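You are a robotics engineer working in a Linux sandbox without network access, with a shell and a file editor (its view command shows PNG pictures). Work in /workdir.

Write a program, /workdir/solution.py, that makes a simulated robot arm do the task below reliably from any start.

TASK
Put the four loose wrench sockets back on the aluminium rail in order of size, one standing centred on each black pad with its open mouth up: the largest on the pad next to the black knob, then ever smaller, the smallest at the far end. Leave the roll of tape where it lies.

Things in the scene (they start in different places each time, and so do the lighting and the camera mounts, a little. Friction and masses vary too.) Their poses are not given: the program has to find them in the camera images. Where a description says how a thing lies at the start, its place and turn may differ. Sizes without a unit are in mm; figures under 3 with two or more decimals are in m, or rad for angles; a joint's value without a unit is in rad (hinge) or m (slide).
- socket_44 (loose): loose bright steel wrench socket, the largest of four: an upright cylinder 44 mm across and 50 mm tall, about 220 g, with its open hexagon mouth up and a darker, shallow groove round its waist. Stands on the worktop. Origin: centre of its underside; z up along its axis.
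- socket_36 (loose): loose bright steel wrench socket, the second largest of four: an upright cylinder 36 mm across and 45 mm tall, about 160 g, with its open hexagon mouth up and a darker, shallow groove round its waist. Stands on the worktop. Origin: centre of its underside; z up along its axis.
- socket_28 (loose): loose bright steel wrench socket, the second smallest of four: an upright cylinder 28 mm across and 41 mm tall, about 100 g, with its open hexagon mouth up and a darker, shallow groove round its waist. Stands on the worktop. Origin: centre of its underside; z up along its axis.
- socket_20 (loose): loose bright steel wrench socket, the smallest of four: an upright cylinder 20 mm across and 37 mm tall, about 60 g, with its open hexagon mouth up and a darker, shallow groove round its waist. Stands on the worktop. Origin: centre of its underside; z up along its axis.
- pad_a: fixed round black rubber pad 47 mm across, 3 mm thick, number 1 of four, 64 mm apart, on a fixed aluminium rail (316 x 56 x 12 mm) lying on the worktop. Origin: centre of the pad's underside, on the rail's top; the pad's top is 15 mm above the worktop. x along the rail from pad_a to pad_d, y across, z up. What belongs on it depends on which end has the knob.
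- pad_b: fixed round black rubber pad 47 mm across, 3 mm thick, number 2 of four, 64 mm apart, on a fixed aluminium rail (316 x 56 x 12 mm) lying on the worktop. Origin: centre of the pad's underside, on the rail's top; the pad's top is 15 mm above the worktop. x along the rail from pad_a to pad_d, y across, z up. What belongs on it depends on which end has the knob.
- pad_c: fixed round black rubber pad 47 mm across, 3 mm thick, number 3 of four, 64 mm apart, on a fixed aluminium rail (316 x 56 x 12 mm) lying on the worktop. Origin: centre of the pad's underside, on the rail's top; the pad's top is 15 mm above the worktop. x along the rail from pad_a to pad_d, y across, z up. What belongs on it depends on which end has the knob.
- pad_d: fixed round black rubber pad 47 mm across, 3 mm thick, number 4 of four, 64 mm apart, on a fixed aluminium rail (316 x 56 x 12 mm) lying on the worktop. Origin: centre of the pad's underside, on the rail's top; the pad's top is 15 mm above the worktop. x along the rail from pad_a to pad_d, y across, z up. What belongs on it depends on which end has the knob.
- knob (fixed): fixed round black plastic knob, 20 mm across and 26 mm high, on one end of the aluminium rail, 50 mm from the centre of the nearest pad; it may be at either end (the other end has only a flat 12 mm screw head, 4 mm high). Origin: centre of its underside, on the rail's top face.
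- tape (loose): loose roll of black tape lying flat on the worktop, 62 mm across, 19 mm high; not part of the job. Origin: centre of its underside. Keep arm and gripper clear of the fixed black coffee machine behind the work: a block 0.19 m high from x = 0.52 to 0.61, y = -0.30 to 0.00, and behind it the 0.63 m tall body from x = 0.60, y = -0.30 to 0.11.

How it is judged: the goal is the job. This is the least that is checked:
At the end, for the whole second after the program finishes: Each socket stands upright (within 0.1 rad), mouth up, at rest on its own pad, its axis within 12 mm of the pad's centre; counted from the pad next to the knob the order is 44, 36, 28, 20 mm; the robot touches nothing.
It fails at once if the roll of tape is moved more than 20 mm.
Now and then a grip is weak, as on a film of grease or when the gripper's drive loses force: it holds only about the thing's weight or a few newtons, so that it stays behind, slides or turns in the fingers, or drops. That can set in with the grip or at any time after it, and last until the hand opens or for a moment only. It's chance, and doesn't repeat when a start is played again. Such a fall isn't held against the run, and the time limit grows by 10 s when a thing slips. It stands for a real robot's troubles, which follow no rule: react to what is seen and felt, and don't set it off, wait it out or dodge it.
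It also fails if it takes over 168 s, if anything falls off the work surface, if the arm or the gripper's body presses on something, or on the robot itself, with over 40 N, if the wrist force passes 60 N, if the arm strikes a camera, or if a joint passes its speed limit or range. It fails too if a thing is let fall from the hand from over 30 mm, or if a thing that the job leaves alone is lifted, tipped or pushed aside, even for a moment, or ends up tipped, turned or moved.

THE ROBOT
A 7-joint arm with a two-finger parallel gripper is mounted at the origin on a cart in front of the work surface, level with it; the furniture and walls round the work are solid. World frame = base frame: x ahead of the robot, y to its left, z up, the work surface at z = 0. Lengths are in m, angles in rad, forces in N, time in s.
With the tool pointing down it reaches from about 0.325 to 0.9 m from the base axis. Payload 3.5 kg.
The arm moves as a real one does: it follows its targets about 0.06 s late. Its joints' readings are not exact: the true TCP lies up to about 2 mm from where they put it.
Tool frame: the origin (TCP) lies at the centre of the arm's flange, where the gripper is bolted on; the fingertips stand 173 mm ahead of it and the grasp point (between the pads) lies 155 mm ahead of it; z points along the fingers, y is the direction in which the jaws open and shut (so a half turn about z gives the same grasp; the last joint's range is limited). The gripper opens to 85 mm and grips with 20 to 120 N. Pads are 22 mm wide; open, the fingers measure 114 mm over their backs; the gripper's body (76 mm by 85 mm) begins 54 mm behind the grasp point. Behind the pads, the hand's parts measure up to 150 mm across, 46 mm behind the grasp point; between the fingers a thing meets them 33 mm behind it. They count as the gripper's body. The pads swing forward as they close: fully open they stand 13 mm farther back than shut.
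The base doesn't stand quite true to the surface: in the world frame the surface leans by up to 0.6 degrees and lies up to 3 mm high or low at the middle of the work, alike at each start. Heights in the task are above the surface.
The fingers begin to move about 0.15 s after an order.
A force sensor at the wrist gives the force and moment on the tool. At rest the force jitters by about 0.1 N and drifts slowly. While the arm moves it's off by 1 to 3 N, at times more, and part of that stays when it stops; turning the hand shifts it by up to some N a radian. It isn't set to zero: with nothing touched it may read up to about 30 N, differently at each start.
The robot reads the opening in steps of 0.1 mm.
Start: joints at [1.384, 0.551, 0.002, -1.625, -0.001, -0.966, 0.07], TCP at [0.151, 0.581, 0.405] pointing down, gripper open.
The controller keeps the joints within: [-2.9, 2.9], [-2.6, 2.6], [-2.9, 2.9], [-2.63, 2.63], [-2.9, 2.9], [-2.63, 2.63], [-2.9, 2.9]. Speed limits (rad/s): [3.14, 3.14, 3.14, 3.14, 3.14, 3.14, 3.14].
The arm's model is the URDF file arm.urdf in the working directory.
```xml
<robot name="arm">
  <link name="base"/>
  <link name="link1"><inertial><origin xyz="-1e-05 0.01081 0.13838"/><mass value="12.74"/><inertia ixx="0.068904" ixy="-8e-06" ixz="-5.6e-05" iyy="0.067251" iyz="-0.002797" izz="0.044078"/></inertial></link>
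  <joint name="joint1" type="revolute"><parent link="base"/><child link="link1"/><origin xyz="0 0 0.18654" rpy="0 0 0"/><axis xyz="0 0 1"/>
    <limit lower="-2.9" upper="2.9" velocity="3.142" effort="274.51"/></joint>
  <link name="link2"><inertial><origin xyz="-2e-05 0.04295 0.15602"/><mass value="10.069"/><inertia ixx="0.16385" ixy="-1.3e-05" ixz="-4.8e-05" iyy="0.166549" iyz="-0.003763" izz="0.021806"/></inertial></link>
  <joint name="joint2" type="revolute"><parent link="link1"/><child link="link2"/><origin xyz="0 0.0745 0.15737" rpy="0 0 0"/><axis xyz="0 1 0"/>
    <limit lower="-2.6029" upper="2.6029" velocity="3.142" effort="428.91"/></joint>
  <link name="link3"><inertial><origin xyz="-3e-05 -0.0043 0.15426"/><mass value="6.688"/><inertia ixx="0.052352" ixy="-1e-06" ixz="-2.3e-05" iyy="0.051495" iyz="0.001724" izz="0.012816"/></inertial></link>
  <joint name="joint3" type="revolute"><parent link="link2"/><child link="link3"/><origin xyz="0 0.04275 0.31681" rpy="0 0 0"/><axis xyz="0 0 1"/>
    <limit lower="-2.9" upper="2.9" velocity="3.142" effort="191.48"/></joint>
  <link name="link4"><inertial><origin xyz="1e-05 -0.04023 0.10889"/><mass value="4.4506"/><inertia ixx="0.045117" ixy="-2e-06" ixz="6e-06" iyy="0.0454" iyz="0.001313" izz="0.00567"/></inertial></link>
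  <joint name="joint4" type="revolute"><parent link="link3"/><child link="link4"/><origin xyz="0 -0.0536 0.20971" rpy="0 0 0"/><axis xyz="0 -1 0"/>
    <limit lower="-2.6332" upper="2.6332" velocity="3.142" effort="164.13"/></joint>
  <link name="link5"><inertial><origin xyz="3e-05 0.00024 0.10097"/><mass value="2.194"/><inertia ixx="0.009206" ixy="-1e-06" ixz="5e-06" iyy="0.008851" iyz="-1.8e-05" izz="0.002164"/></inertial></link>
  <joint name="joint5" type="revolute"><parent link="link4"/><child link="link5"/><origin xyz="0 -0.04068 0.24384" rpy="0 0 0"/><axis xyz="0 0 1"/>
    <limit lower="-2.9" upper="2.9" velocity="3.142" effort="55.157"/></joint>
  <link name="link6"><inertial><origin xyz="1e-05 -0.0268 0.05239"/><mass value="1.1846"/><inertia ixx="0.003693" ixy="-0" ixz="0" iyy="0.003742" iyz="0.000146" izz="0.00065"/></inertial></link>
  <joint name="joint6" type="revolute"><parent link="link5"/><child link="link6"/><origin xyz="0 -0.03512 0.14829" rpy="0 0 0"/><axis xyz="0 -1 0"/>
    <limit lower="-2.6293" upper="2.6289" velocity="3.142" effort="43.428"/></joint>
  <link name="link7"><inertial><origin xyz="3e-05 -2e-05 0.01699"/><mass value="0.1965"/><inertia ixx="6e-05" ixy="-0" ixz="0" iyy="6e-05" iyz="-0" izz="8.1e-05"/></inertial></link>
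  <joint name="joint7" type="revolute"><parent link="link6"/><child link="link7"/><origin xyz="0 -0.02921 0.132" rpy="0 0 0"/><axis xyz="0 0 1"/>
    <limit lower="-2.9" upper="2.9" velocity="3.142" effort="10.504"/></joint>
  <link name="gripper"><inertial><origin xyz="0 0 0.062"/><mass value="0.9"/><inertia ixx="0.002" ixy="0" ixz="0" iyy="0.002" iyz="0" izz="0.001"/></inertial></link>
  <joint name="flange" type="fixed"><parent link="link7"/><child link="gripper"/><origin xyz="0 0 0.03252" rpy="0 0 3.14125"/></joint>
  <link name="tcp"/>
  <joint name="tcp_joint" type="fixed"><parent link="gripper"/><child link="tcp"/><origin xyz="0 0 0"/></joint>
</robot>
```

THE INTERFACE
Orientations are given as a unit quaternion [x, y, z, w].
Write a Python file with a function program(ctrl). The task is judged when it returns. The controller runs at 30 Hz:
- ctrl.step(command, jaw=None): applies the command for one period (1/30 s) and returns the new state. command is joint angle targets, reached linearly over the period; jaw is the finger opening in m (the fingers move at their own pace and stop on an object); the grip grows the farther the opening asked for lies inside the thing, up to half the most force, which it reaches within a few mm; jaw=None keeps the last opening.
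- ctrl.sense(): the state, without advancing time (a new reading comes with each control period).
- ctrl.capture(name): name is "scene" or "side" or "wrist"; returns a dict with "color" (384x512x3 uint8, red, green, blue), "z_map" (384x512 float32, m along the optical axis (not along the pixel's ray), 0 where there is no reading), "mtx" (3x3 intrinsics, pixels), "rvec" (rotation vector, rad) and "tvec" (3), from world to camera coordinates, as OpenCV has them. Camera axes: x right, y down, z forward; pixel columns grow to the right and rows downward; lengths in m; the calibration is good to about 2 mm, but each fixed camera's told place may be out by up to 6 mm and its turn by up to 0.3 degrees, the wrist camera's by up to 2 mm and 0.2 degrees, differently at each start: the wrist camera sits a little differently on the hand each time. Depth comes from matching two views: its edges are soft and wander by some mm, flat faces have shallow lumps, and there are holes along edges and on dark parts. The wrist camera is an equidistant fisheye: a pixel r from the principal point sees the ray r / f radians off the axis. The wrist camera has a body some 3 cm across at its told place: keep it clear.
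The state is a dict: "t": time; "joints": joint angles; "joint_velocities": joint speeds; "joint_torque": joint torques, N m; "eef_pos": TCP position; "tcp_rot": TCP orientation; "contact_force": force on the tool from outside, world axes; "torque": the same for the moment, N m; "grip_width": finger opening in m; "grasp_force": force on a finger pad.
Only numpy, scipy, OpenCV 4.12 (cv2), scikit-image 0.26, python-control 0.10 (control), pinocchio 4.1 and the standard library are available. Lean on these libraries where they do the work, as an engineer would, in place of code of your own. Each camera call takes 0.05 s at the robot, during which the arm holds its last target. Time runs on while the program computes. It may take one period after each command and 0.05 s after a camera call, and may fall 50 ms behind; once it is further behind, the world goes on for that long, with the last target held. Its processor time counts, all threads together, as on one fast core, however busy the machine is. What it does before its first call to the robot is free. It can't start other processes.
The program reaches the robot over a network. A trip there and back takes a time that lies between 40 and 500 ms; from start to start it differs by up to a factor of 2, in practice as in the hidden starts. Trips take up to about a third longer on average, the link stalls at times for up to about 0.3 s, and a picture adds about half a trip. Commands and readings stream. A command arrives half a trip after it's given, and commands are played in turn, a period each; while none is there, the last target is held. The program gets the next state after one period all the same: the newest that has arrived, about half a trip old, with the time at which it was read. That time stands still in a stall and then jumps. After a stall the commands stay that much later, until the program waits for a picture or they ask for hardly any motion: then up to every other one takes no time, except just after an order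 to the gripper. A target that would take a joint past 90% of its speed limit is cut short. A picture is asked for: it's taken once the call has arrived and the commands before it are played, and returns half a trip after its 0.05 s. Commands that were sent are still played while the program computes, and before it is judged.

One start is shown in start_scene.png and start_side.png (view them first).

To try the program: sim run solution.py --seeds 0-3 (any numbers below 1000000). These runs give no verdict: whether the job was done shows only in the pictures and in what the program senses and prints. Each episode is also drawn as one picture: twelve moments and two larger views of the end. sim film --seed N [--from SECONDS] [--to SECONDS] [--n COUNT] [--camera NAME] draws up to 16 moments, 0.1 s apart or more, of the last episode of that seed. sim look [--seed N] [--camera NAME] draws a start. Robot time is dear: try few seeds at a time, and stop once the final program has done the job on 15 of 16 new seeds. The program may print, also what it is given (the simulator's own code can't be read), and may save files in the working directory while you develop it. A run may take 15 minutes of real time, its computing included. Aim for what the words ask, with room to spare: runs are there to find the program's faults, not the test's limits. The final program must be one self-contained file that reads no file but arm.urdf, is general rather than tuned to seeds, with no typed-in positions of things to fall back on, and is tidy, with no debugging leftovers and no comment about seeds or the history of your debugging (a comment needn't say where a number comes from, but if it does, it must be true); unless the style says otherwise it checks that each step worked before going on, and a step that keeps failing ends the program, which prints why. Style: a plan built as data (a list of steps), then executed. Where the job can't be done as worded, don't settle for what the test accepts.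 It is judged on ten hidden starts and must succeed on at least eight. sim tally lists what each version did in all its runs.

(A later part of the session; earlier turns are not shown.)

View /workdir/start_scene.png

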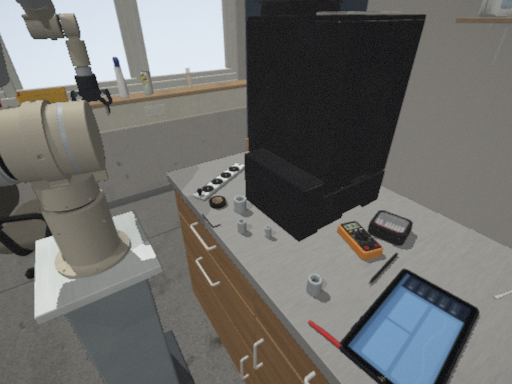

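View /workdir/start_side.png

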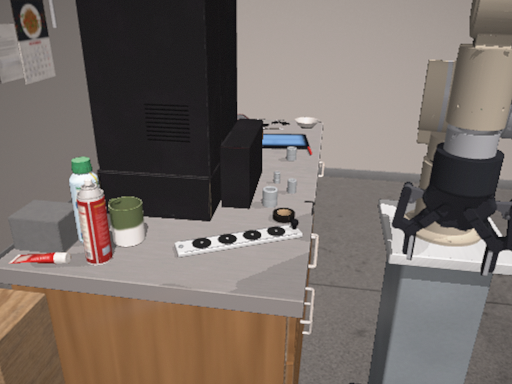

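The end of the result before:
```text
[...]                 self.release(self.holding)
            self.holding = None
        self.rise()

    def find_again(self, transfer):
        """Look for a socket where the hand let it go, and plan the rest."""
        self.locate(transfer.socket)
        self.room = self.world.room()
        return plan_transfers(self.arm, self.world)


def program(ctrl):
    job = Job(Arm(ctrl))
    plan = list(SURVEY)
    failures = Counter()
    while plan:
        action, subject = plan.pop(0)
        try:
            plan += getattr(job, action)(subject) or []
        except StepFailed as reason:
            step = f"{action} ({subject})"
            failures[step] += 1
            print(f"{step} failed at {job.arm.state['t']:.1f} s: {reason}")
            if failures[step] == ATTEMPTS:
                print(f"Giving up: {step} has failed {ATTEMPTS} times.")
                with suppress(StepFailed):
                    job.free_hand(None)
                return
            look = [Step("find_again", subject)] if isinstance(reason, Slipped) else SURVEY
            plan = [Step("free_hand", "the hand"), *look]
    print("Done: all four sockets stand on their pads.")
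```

```bash
cd /workdir; cat > dev/a16.py <<'E'
import pickle,glob,numpy as np
out=[]
for f in sorted(glob.glob('data/r_22*')):
    caps,log=pickle.load(open(f,'rb'));F=np.array([l[2]['contact_force'] for l in log])
    for i in range(1,len(log)-60):
        if log[i][1] and log[i-1][1] and log[i][1]<log[i-1][1] and round(log[i][1]*1000+8) in(20,28,36,44):
            k=next((j for j in range(i,i+60) if abs(log[j][0]-log[i][0]).max()>1e-5),None)
            if k: out.append(np.linalg.norm(F[k:k+14]-F[k-2],axis=1).max())
print(len(out),np.sort(out).round(1)[-12:])
E
python3 dev/a16.py; sim run solution.py --seeds 1001-1004
```

```text
51 [ 7.7  7.9  7.9  8.   8.1  8.4  8.5  8.9  9.3  9.6  9.9 14. ]
seed 1001: ran (97.32 s, 1.85 s of it while the program computed)
  peaks (forces smoothed over 0.04 s; joint_speed as a share of its limit): {'wrist_N': 11.77, 'joint_speed': 0.48}
  printed:
    socket_28 is on its pad, 0.3 mm off centre
    socket_44 is on its pad, 0.3 mm off centre
    socket_36 is on its pad, 0.2 mm off centre
    socket_20 is on its pad, 0.8 mm off centre
    Done: all four sockets stand on their pads.
seed 1002: ran (108.52 s, 2.06 s of it while the program computed)
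  peaks (forces smoothed over 0.04 s; joint_speed as a share of its limit): {'wrist_N': 10.6, 'joint_speed': 0.4}
  printed:
    socket_44 is on its pad, 0.6 mm off centre
    socket_20 is on its pad, 1.1 mm off centre
    socket_28 is on its pad, 0.5 mm off centre
    grip (socket_36) failed at 78.9 s: the grip has weakened to 25.2 N
    socket_36 is on its pad, 0.4 mm off centre
    Done: all four sockets stand on their pads.
seed 1003: ran (112.52 s, 2.22 s of it while the program computed)
  peaks (forces smoothed over 0.04 s; joint_speed as a share of its limit): {'wrist_N': 10.86, 'joint_speed': 0.47}
  printed:
    socket_28 is on its pad, 0.5 mm off centre
    socket_36 is on its pad, 0.3 mm off centre
    grip (socket_20) failed at 56.3 s: the grip has weakened to 29.7 N
    socket_20 is on its pad, 1.1 mm off centre
    socket_44 is on its pad, 0.4 mm off centre
    Done: all four sockets stand on their pads.
seed 1004: ran (96.23 s, 2.21 s of it while the program computed)
  peaks (forces smoothed over 0.04 s; joint_speed as a share of its limit): {'wrist_N': 16.87, 'joint_speed': 0.47}
  printed:
    socket_44 is on its pad, 0.3 mm off centre
    socket_28 is on its pad, 0.6 mm off centre
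    socket_20 is on its pad, 0.5 mm off centre
    socket_36 is on its pad, 0.4 mm off centre
    Done: all four sockets stand on their pads.
seed 1001 drawn, picture: /workdir/pics/film_25_1001.png
seed 1002 drawn, picture: /workdir/pics/film_25_1002.png
seed 1003 drawn, picture: /workdir/pics/film_25_1003.png
seed 1004 drawn, picture: /workdir/pics/film_25_1004.png
4 run
```

```bash
cd /workdir; cat > dev/ends.py <<'E'
import sys,glob,cv2,numpy as np
t=[]
for s in sys.argv[1:]:
    im=cv2.imread(sorted(glob.glob(f'pics/film_*_{s}.png'))[-1]);e=im[675:];e=np.hstack([e[:,100:520],cv2.resize(e[170:350,760:1020],(650,450))]);cv2.putText(e,s,(5,440),0,1,(0,0,255),2);t.append(e)
cv2.imwrite('m.png',np.vstack([np.hstack(t[i:i+2]) for i in range(0,len(t),2)]))
E
sim run solution.py --seeds 1005-1008 | grep -v drawn; python3 dev/ends.py $(seq 1001 1008)
```

View /workdir/m.png

```text
seed 1005: ran (106.82 s, 1.9 s of it while the program computed)
  peaks (forces smoothed over 0.04 s; joint_speed as a share of its limit): {'wrist_N': 12.79, 'joint_speed': 0.36}
  printed:
    socket_20 is on its pad, 1.3 mm off centre
    socket_44 is on its pad, 1.1 mm off centre
    socket_36 is on its pad, 0.9 mm off centre
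    socket_28 is on its pad, 0.6 mm off centre
    Done: all four sockets stand on their pads.
seed 1006: ran (99.05 s, 1.77 s of it while the program computed)
  peaks (forces smoothed over 0.04 s; joint_speed as a share of its limit): {'wrist_N': 10.72, 'joint_speed': 0.42}
  printed:
    socket_28 is on its pad, 0.4 mm off centre
    socket_44 is on its pad, 1.5 mm off centre
    socket_36 is on its pad, 0.5 mm off centre
    socket_20 is on its pad, 1.5 mm off centre
    Done: all four sockets stand on their pads.
seed 1007: ran (107.71 s, 2.41 s of it while the program computed)
  peaks (forces smoothed over 0.04 s; joint_speed as a share of its limit): {'wrist_N': 11.38, 'joint_speed': 0.38}
  printed:
    grip (socket_36) failed at 16.6 s: the grip has weakened to 8.8 N
    socket_36 is on its pad, 0.8 mm off centre
    socket_28 is on its pad, 0.4 mm off centre
    socket_44 is on its pad, 1.5 mm off centre
    socket_20 is on its pad, 1.1 mm off centre
    Done: all four sockets stand on their pads.
seed 1008: ran (100.74 s, 2.12 s of it while the program computed)
  peaks (forces smoothed over 0.04 s; joint_speed as a share of its limit): {'wrist_N': 13.29, 'joint_speed': 0.48}
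  printed:
    socket_28 is on its pad, 0.5 mm off centre
    socket_36 is on its pad, 0.5 mm off centre
    socket_44 is on its pad, 0.1 mm off centre
    socket_20 is on its pad, 1.2 mm off centre
    Done: all four sockets stand on their pads.
4 run
```

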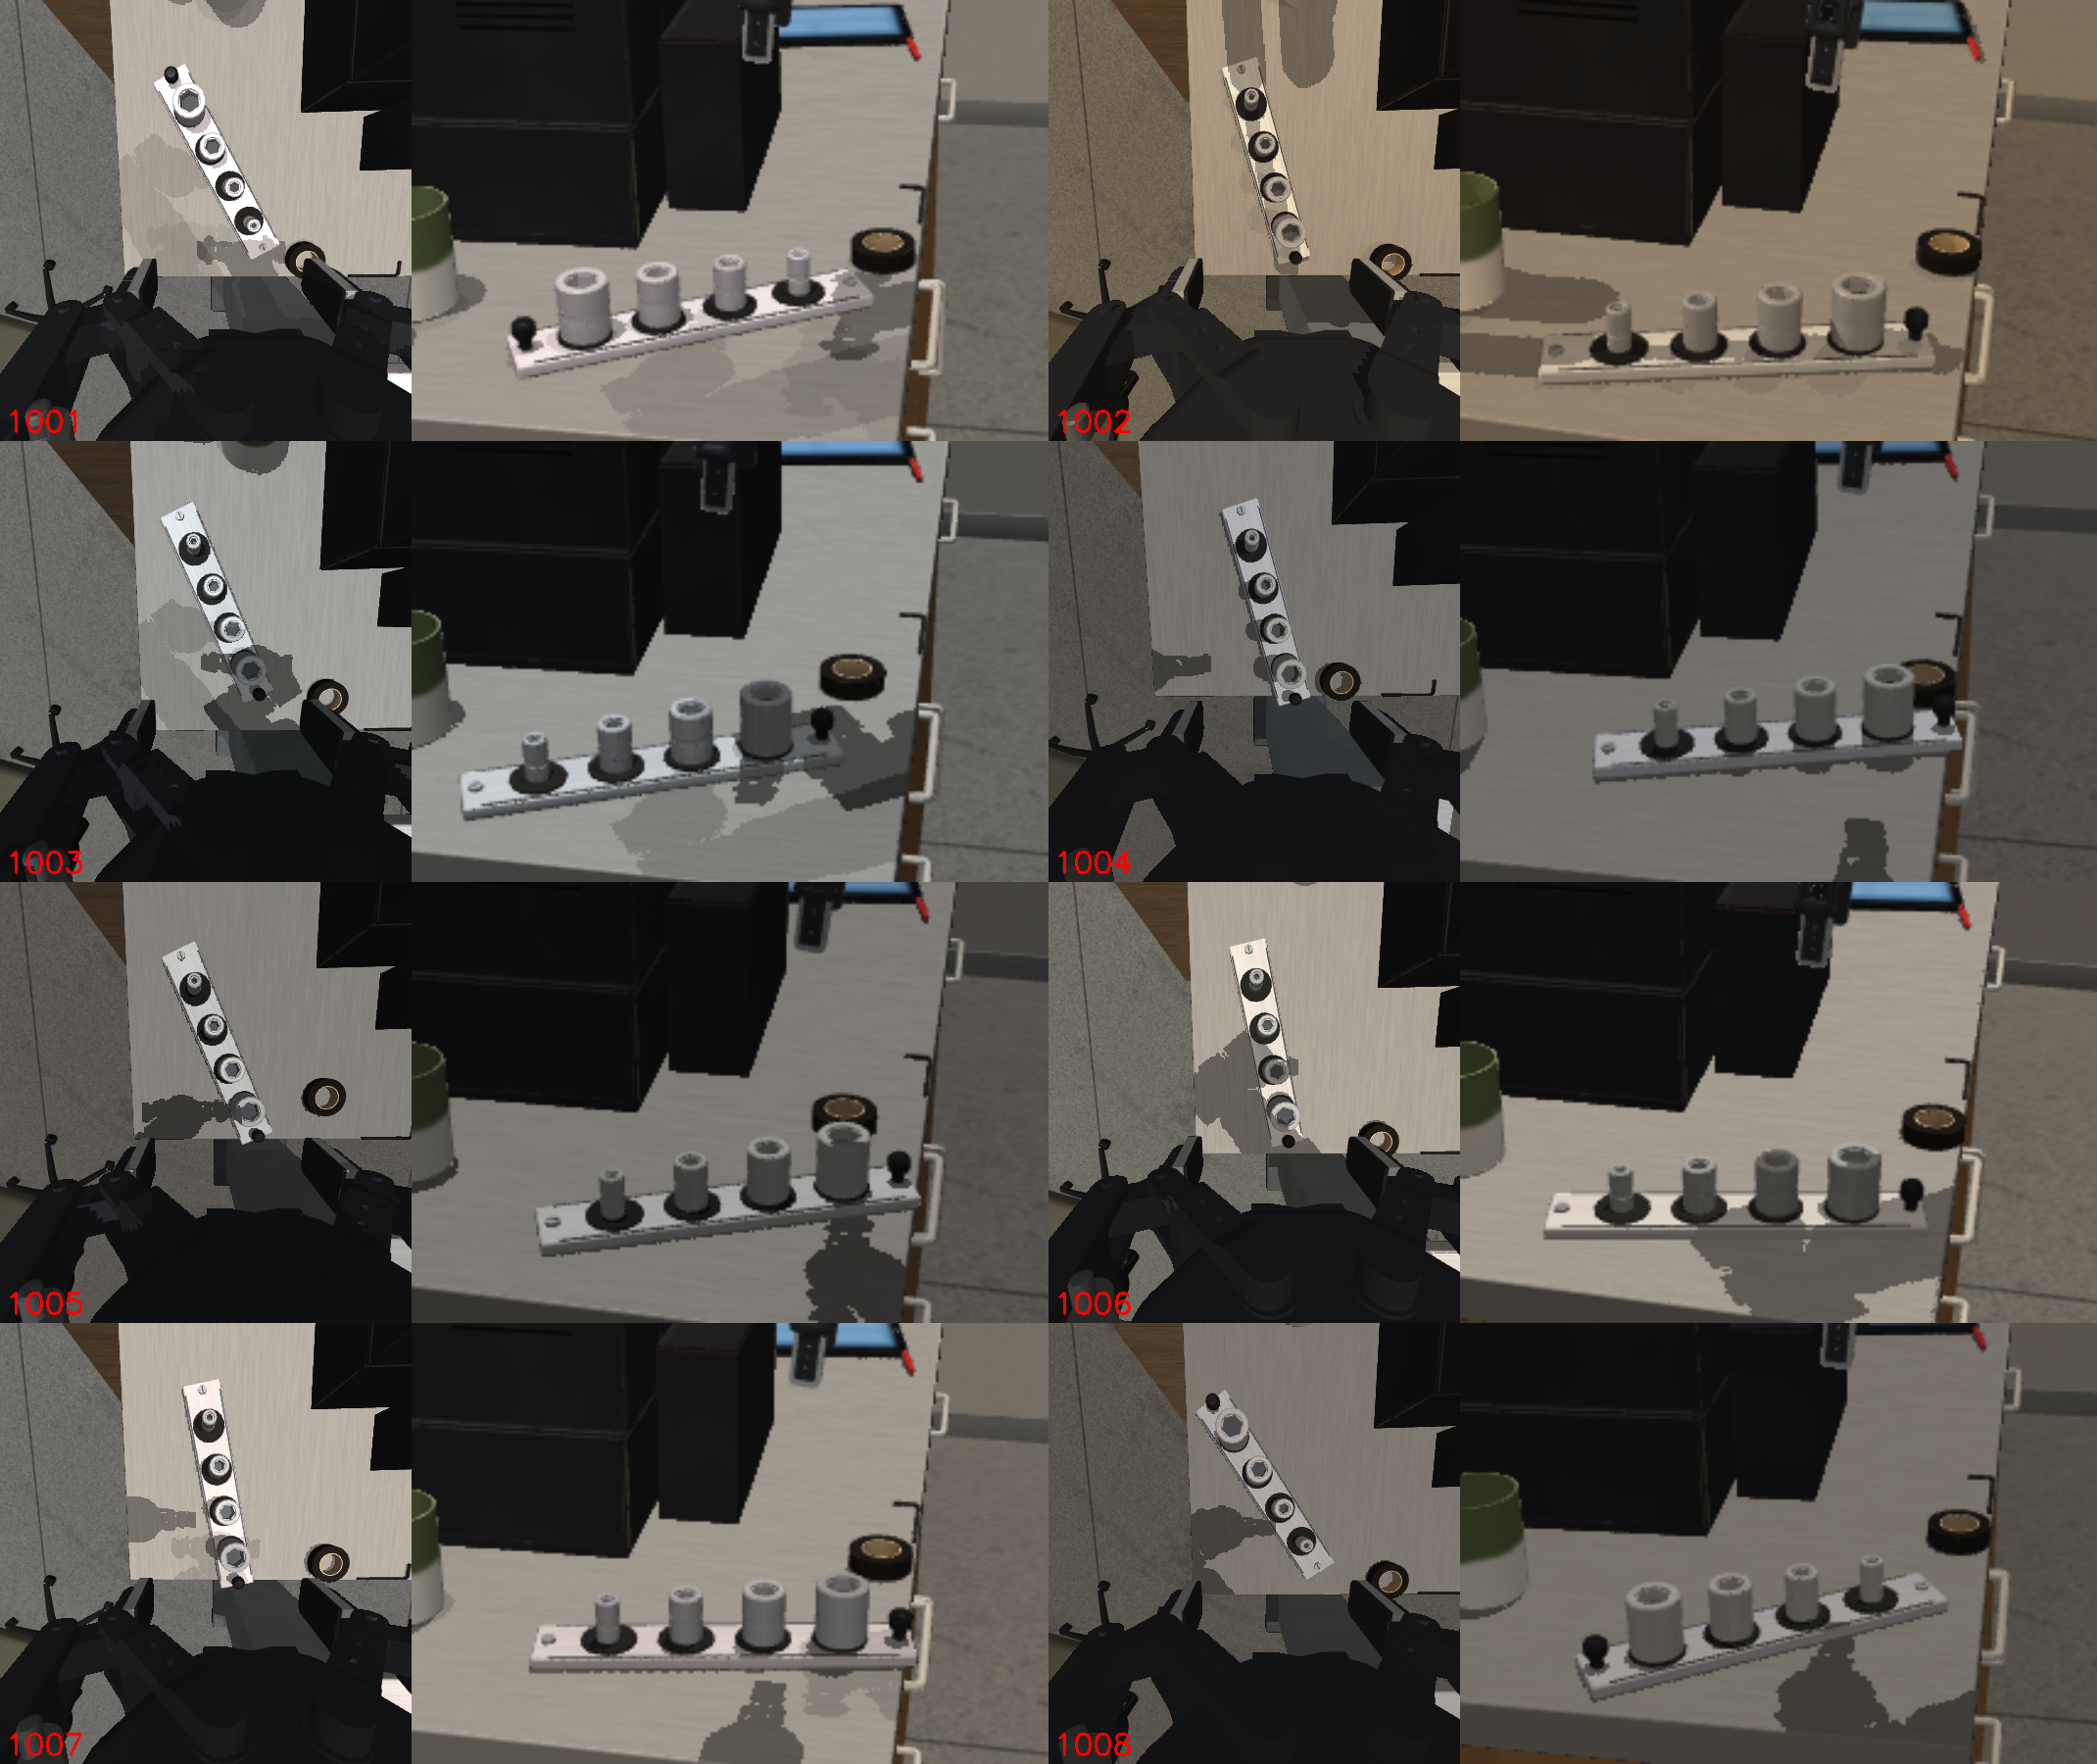

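```bash
cd /workdir; sim run solution.py --seeds 1009-1012 | grep -v drawn; sim run solution.py --seeds 1013-1016 | grep -v drawn; python3 dev/ends.py $(seq 1009 1016)
python3 - <<'E'
import glob,cv2,numpy as np
t=[]
for s in range(1001,1017):
    im=cv2.imread(sorted(glob.glob(f'/workdir/pics/film_*_{s}.png'))[-1]);a=im[90:140,90:150];b=im[450+90:450+140,990:1050]
    e=cv2.resize(np.hstack([a,b,np.clip(cv2.absdiff(a,b).astype(int)*3,0,255).astype('u1')]),None,fx=3,fy=3,interpolation=cv2.INTER_CUBIC);cv2.putText(e,str(s),(2,14),0,.5,(0,0,255),2);t.append(e)
cv2.imwrite('/workdir/m2.png',np.vstack([np.hstack(t[i:i+4]) for i in range(0,16,4)]))
E
```

View /workdir/m.png

View /workdir/m2.png

```text
seed 1009: ran (93.09 s, 1.8 s of it while the program computed)
  peaks (forces smoothed over 0.04 s; joint_speed as a share of its limit): {'wrist_N': 13.39, 'joint_speed': 0.39}
  printed:
    socket_44 is on its pad, 0.8 mm off centre
    socket_36 is on its pad, 0.3 mm off centre
    socket_28 is on its pad, 0.7 mm off centre
    socket_20 is on its pad, 0.8 mm off centre
    Done: all four sockets stand on their pads.
seed 1010: ran (117.44 s, 2.76 s of it while the program computed)
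  peaks (forces smoothed over 0.04 s; joint_speed as a share of its limit): {'wrist_N': 22.9, 'joint_speed': 0.38}
  printed:
    socket_44 is on its pad, 0.7 mm off centre
    carry (socket_20) failed at 39.3 s: the grip has weakened to 30.4 N
    grip (socket_20) failed at 48.1 s: the grip has weakened to 4.4 N
    socket_20 is on its pad, 0.4 mm off centre
    socket_36 is on its pad, 0.6 mm off centre
    socket_28 is on its pad, 0.4 mm off centre
    Done: all four sockets stand on their pads.
seed 1011: ran (99.92 s, 1.78 s of it while the program computed)
  peaks (forces smoothed over 0.04 s; joint_speed as a share of its limit): {'wrist_N': 11.34, 'joint_speed': 0.44}
  printed:
    socket_44 is on its pad, 0.3 mm off centre
    socket_28 is on its pad, 0.7 mm off centre
    socket_36 is on its pad, 0.4 mm off centre
    socket_20 is on its pad, 1.3 mm off centre
    Done: all four sockets stand on their pads.
seed 1012: ran (100.87 s, 2.1 s of it while the program computed)
  peaks (forces smoothed over 0.04 s; joint_speed as a share of its limit): {'wrist_N': 11.03, 'joint_speed': 0.47}
  printed:
    socket_20 is on its pad, 0.5 mm off centre
    socket_44 is on its pad, 0.3 mm off centre
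    socket_28 is on its pad, 0.6 mm off centre
    socket_36 is on its pad, 0.1 mm off centre
    Done: all four sockets stand on their pads.
4 run
seed 1013: ran (94.34 s, 1.85 s of it while the program computed)
  peaks (forces smoothed over 0.04 s; joint_speed as a share of its limit): {'wrist_N': 11.94, 'joint_speed': 0.43}
  printed:
    socket_44 is on its pad, 0.5 mm off centre
    socket_36 is on its pad, 0.3 mm off centre
    socket_20 is on its pad, 0.9 mm off centre
    socket_28 is on its pad, 0.6 mm off centre
    Done: all four sockets stand on their pads.
seed 1014: ran (103.77 s, 1.92 s of it while the program computed)
  peaks (forces smoothed over 0.04 s; joint_speed as a share of its limit): {'wrist_N': 13.04, 'joint_speed': 0.47}
  printed:
    socket_20 is on its pad, 0.8 mm off centre
    socket_28 is on its pad, 0.7 mm off centre
    socket_36 is on its pad, 0.5 mm off centre
    socket_44 is on its pad, 0.4 mm off centre
    Done: all four sockets stand on their pads.
seed 1015: ran (96.22 s, 1.82 s of it while the program computed)
  peaks (forces smoothed over 0.04 s; joint_speed as a share of its limit): {'wrist_N': 9.45, 'joint_speed': 0.33}
  printed:
    socket_20 is on its pad, 1.7 mm off centre
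    socket_28 is on its pad, 0.7 mm off centre
    socket_36 is on its pad, 0.5 mm off centre
    socket_44 is on its pad, 0.9 mm off centre
    Done: all four sockets stand on their pads.
seed 1016: ran (94.89 s, 1.97 s of it while the program computed)
  peaks (forces smoothed over 0.04 s; joint_speed as a share of its limit): {'wrist_N': 12.3, 'joint_speed': 0.34}
  printed:
    socket_20 is on its pad, 0.6 mm off centre
    socket_44 is on its pad, 0.2 mm off centre
    socket_28 is on its pad, 0.6 mm off centre
    socket_36 is on its pad, 0.3 mm off centre
    Done: all four sockets stand on their pads.
4 run
```

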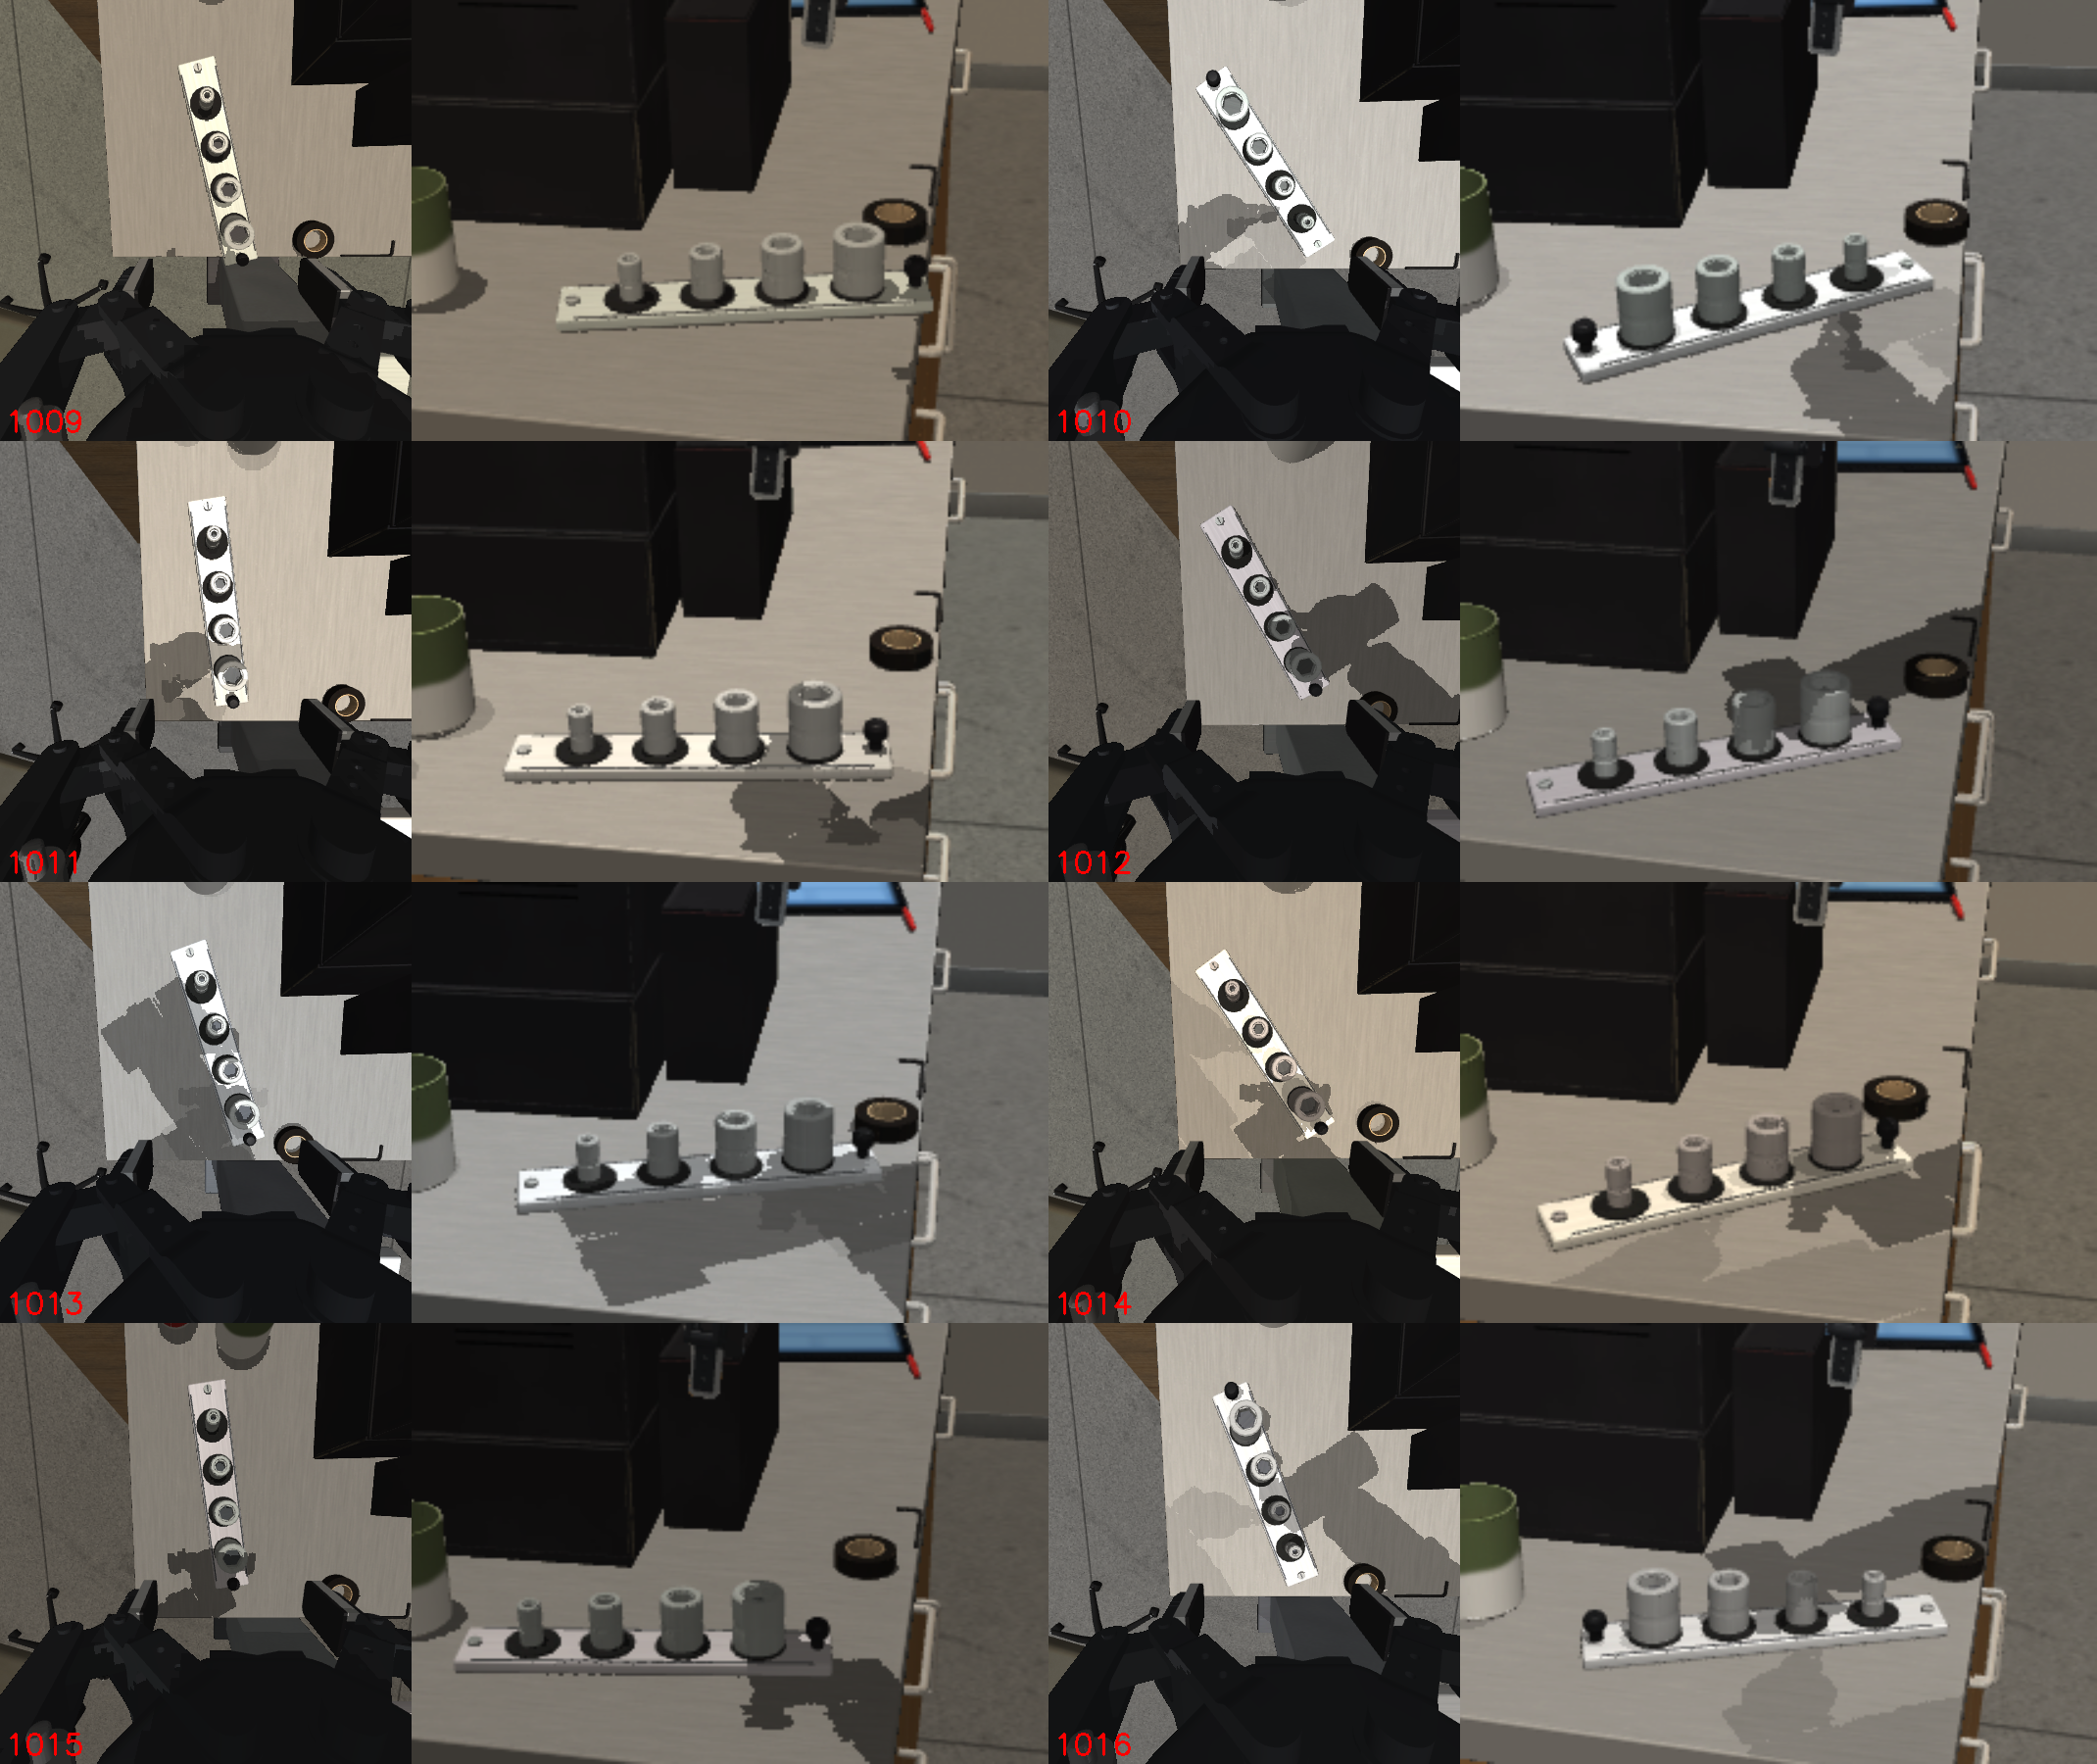

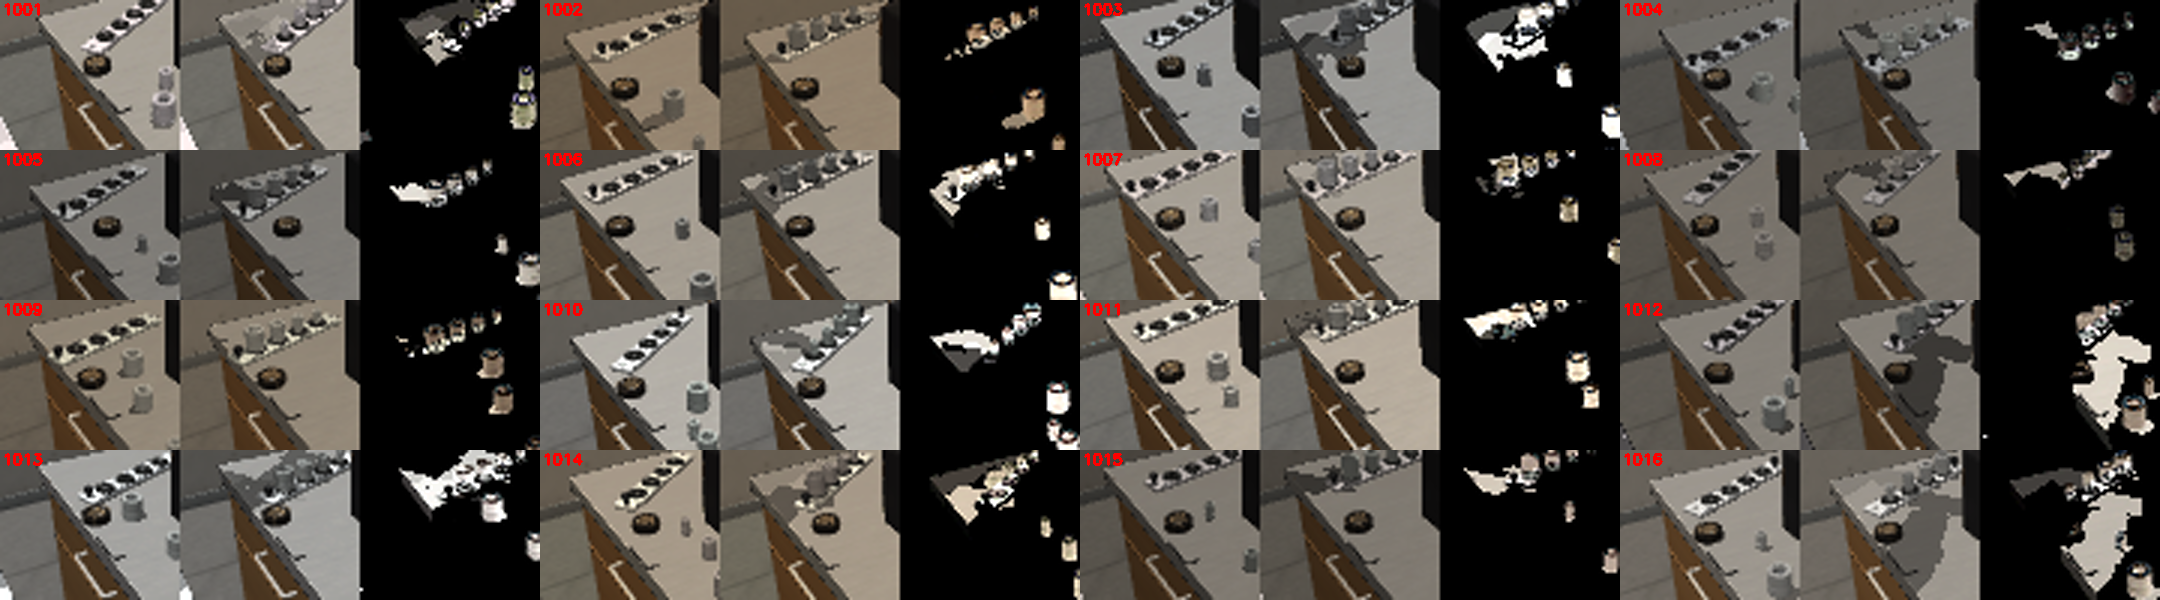

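```bash
cd /workdir; sim tally | tail -25; grep -n -i -E 'dbg|seed|pickle|open\(|print\(' solution.py; wc -l solution.py; rm -rf data looks m.png m2.png m_*.png __pycache__; ls
```

```text
version 1, dev/probe0.py: 1 runs, on seeds 1; peak wrist force 2 N, highest fall 0 mm, largest shift of a thing to be left alone 0 mm
version 2, dev/probe1.py: 3 runs, on seeds 2,20,25; peak wrist force 3 N, highest fall 0 mm, largest shift of a thing to be left alone 0 mm
version 3, dev/rec.py: 5 runs, on seeds 1,15,25-26; peak wrist force 46 N, highest fall 0 mm, largest shift of a thing to be left alone 0 mm
version 4, dev/rec.py: 8 runs, on seeds 9,26,30-32,34-35; peak wrist force 14 N, highest fall 0 mm, largest shift of a thing to be left alone 0 mm
version 5, dev/inject.py: 4 runs, on seeds 3-4; peak wrist force 55 N, highest fall 15 mm, largest shift of a thing to be left alone 0 mm
version 6, solution.py as it stands: 16 runs, on seeds 1001-1016; peak wrist force 23 N, highest fall 0 mm, largest shift of a thing to be left alone 0 mm
801:        print(f"{transfer} is on its pad, {miss * 1000:.1f} mm off centre")
844:            print(f"{step} failed at {job.arm.state['t']:.1f} s: {reason}")
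846:                print(f"Giving up: {step} has failed {ATTEMPTS} times.")
852:    print("Done: all four sockets stand on their pads.")
852 solution.py
arm.urdf
dev
pics
solution.py
start_scene.png
start_side.png
```

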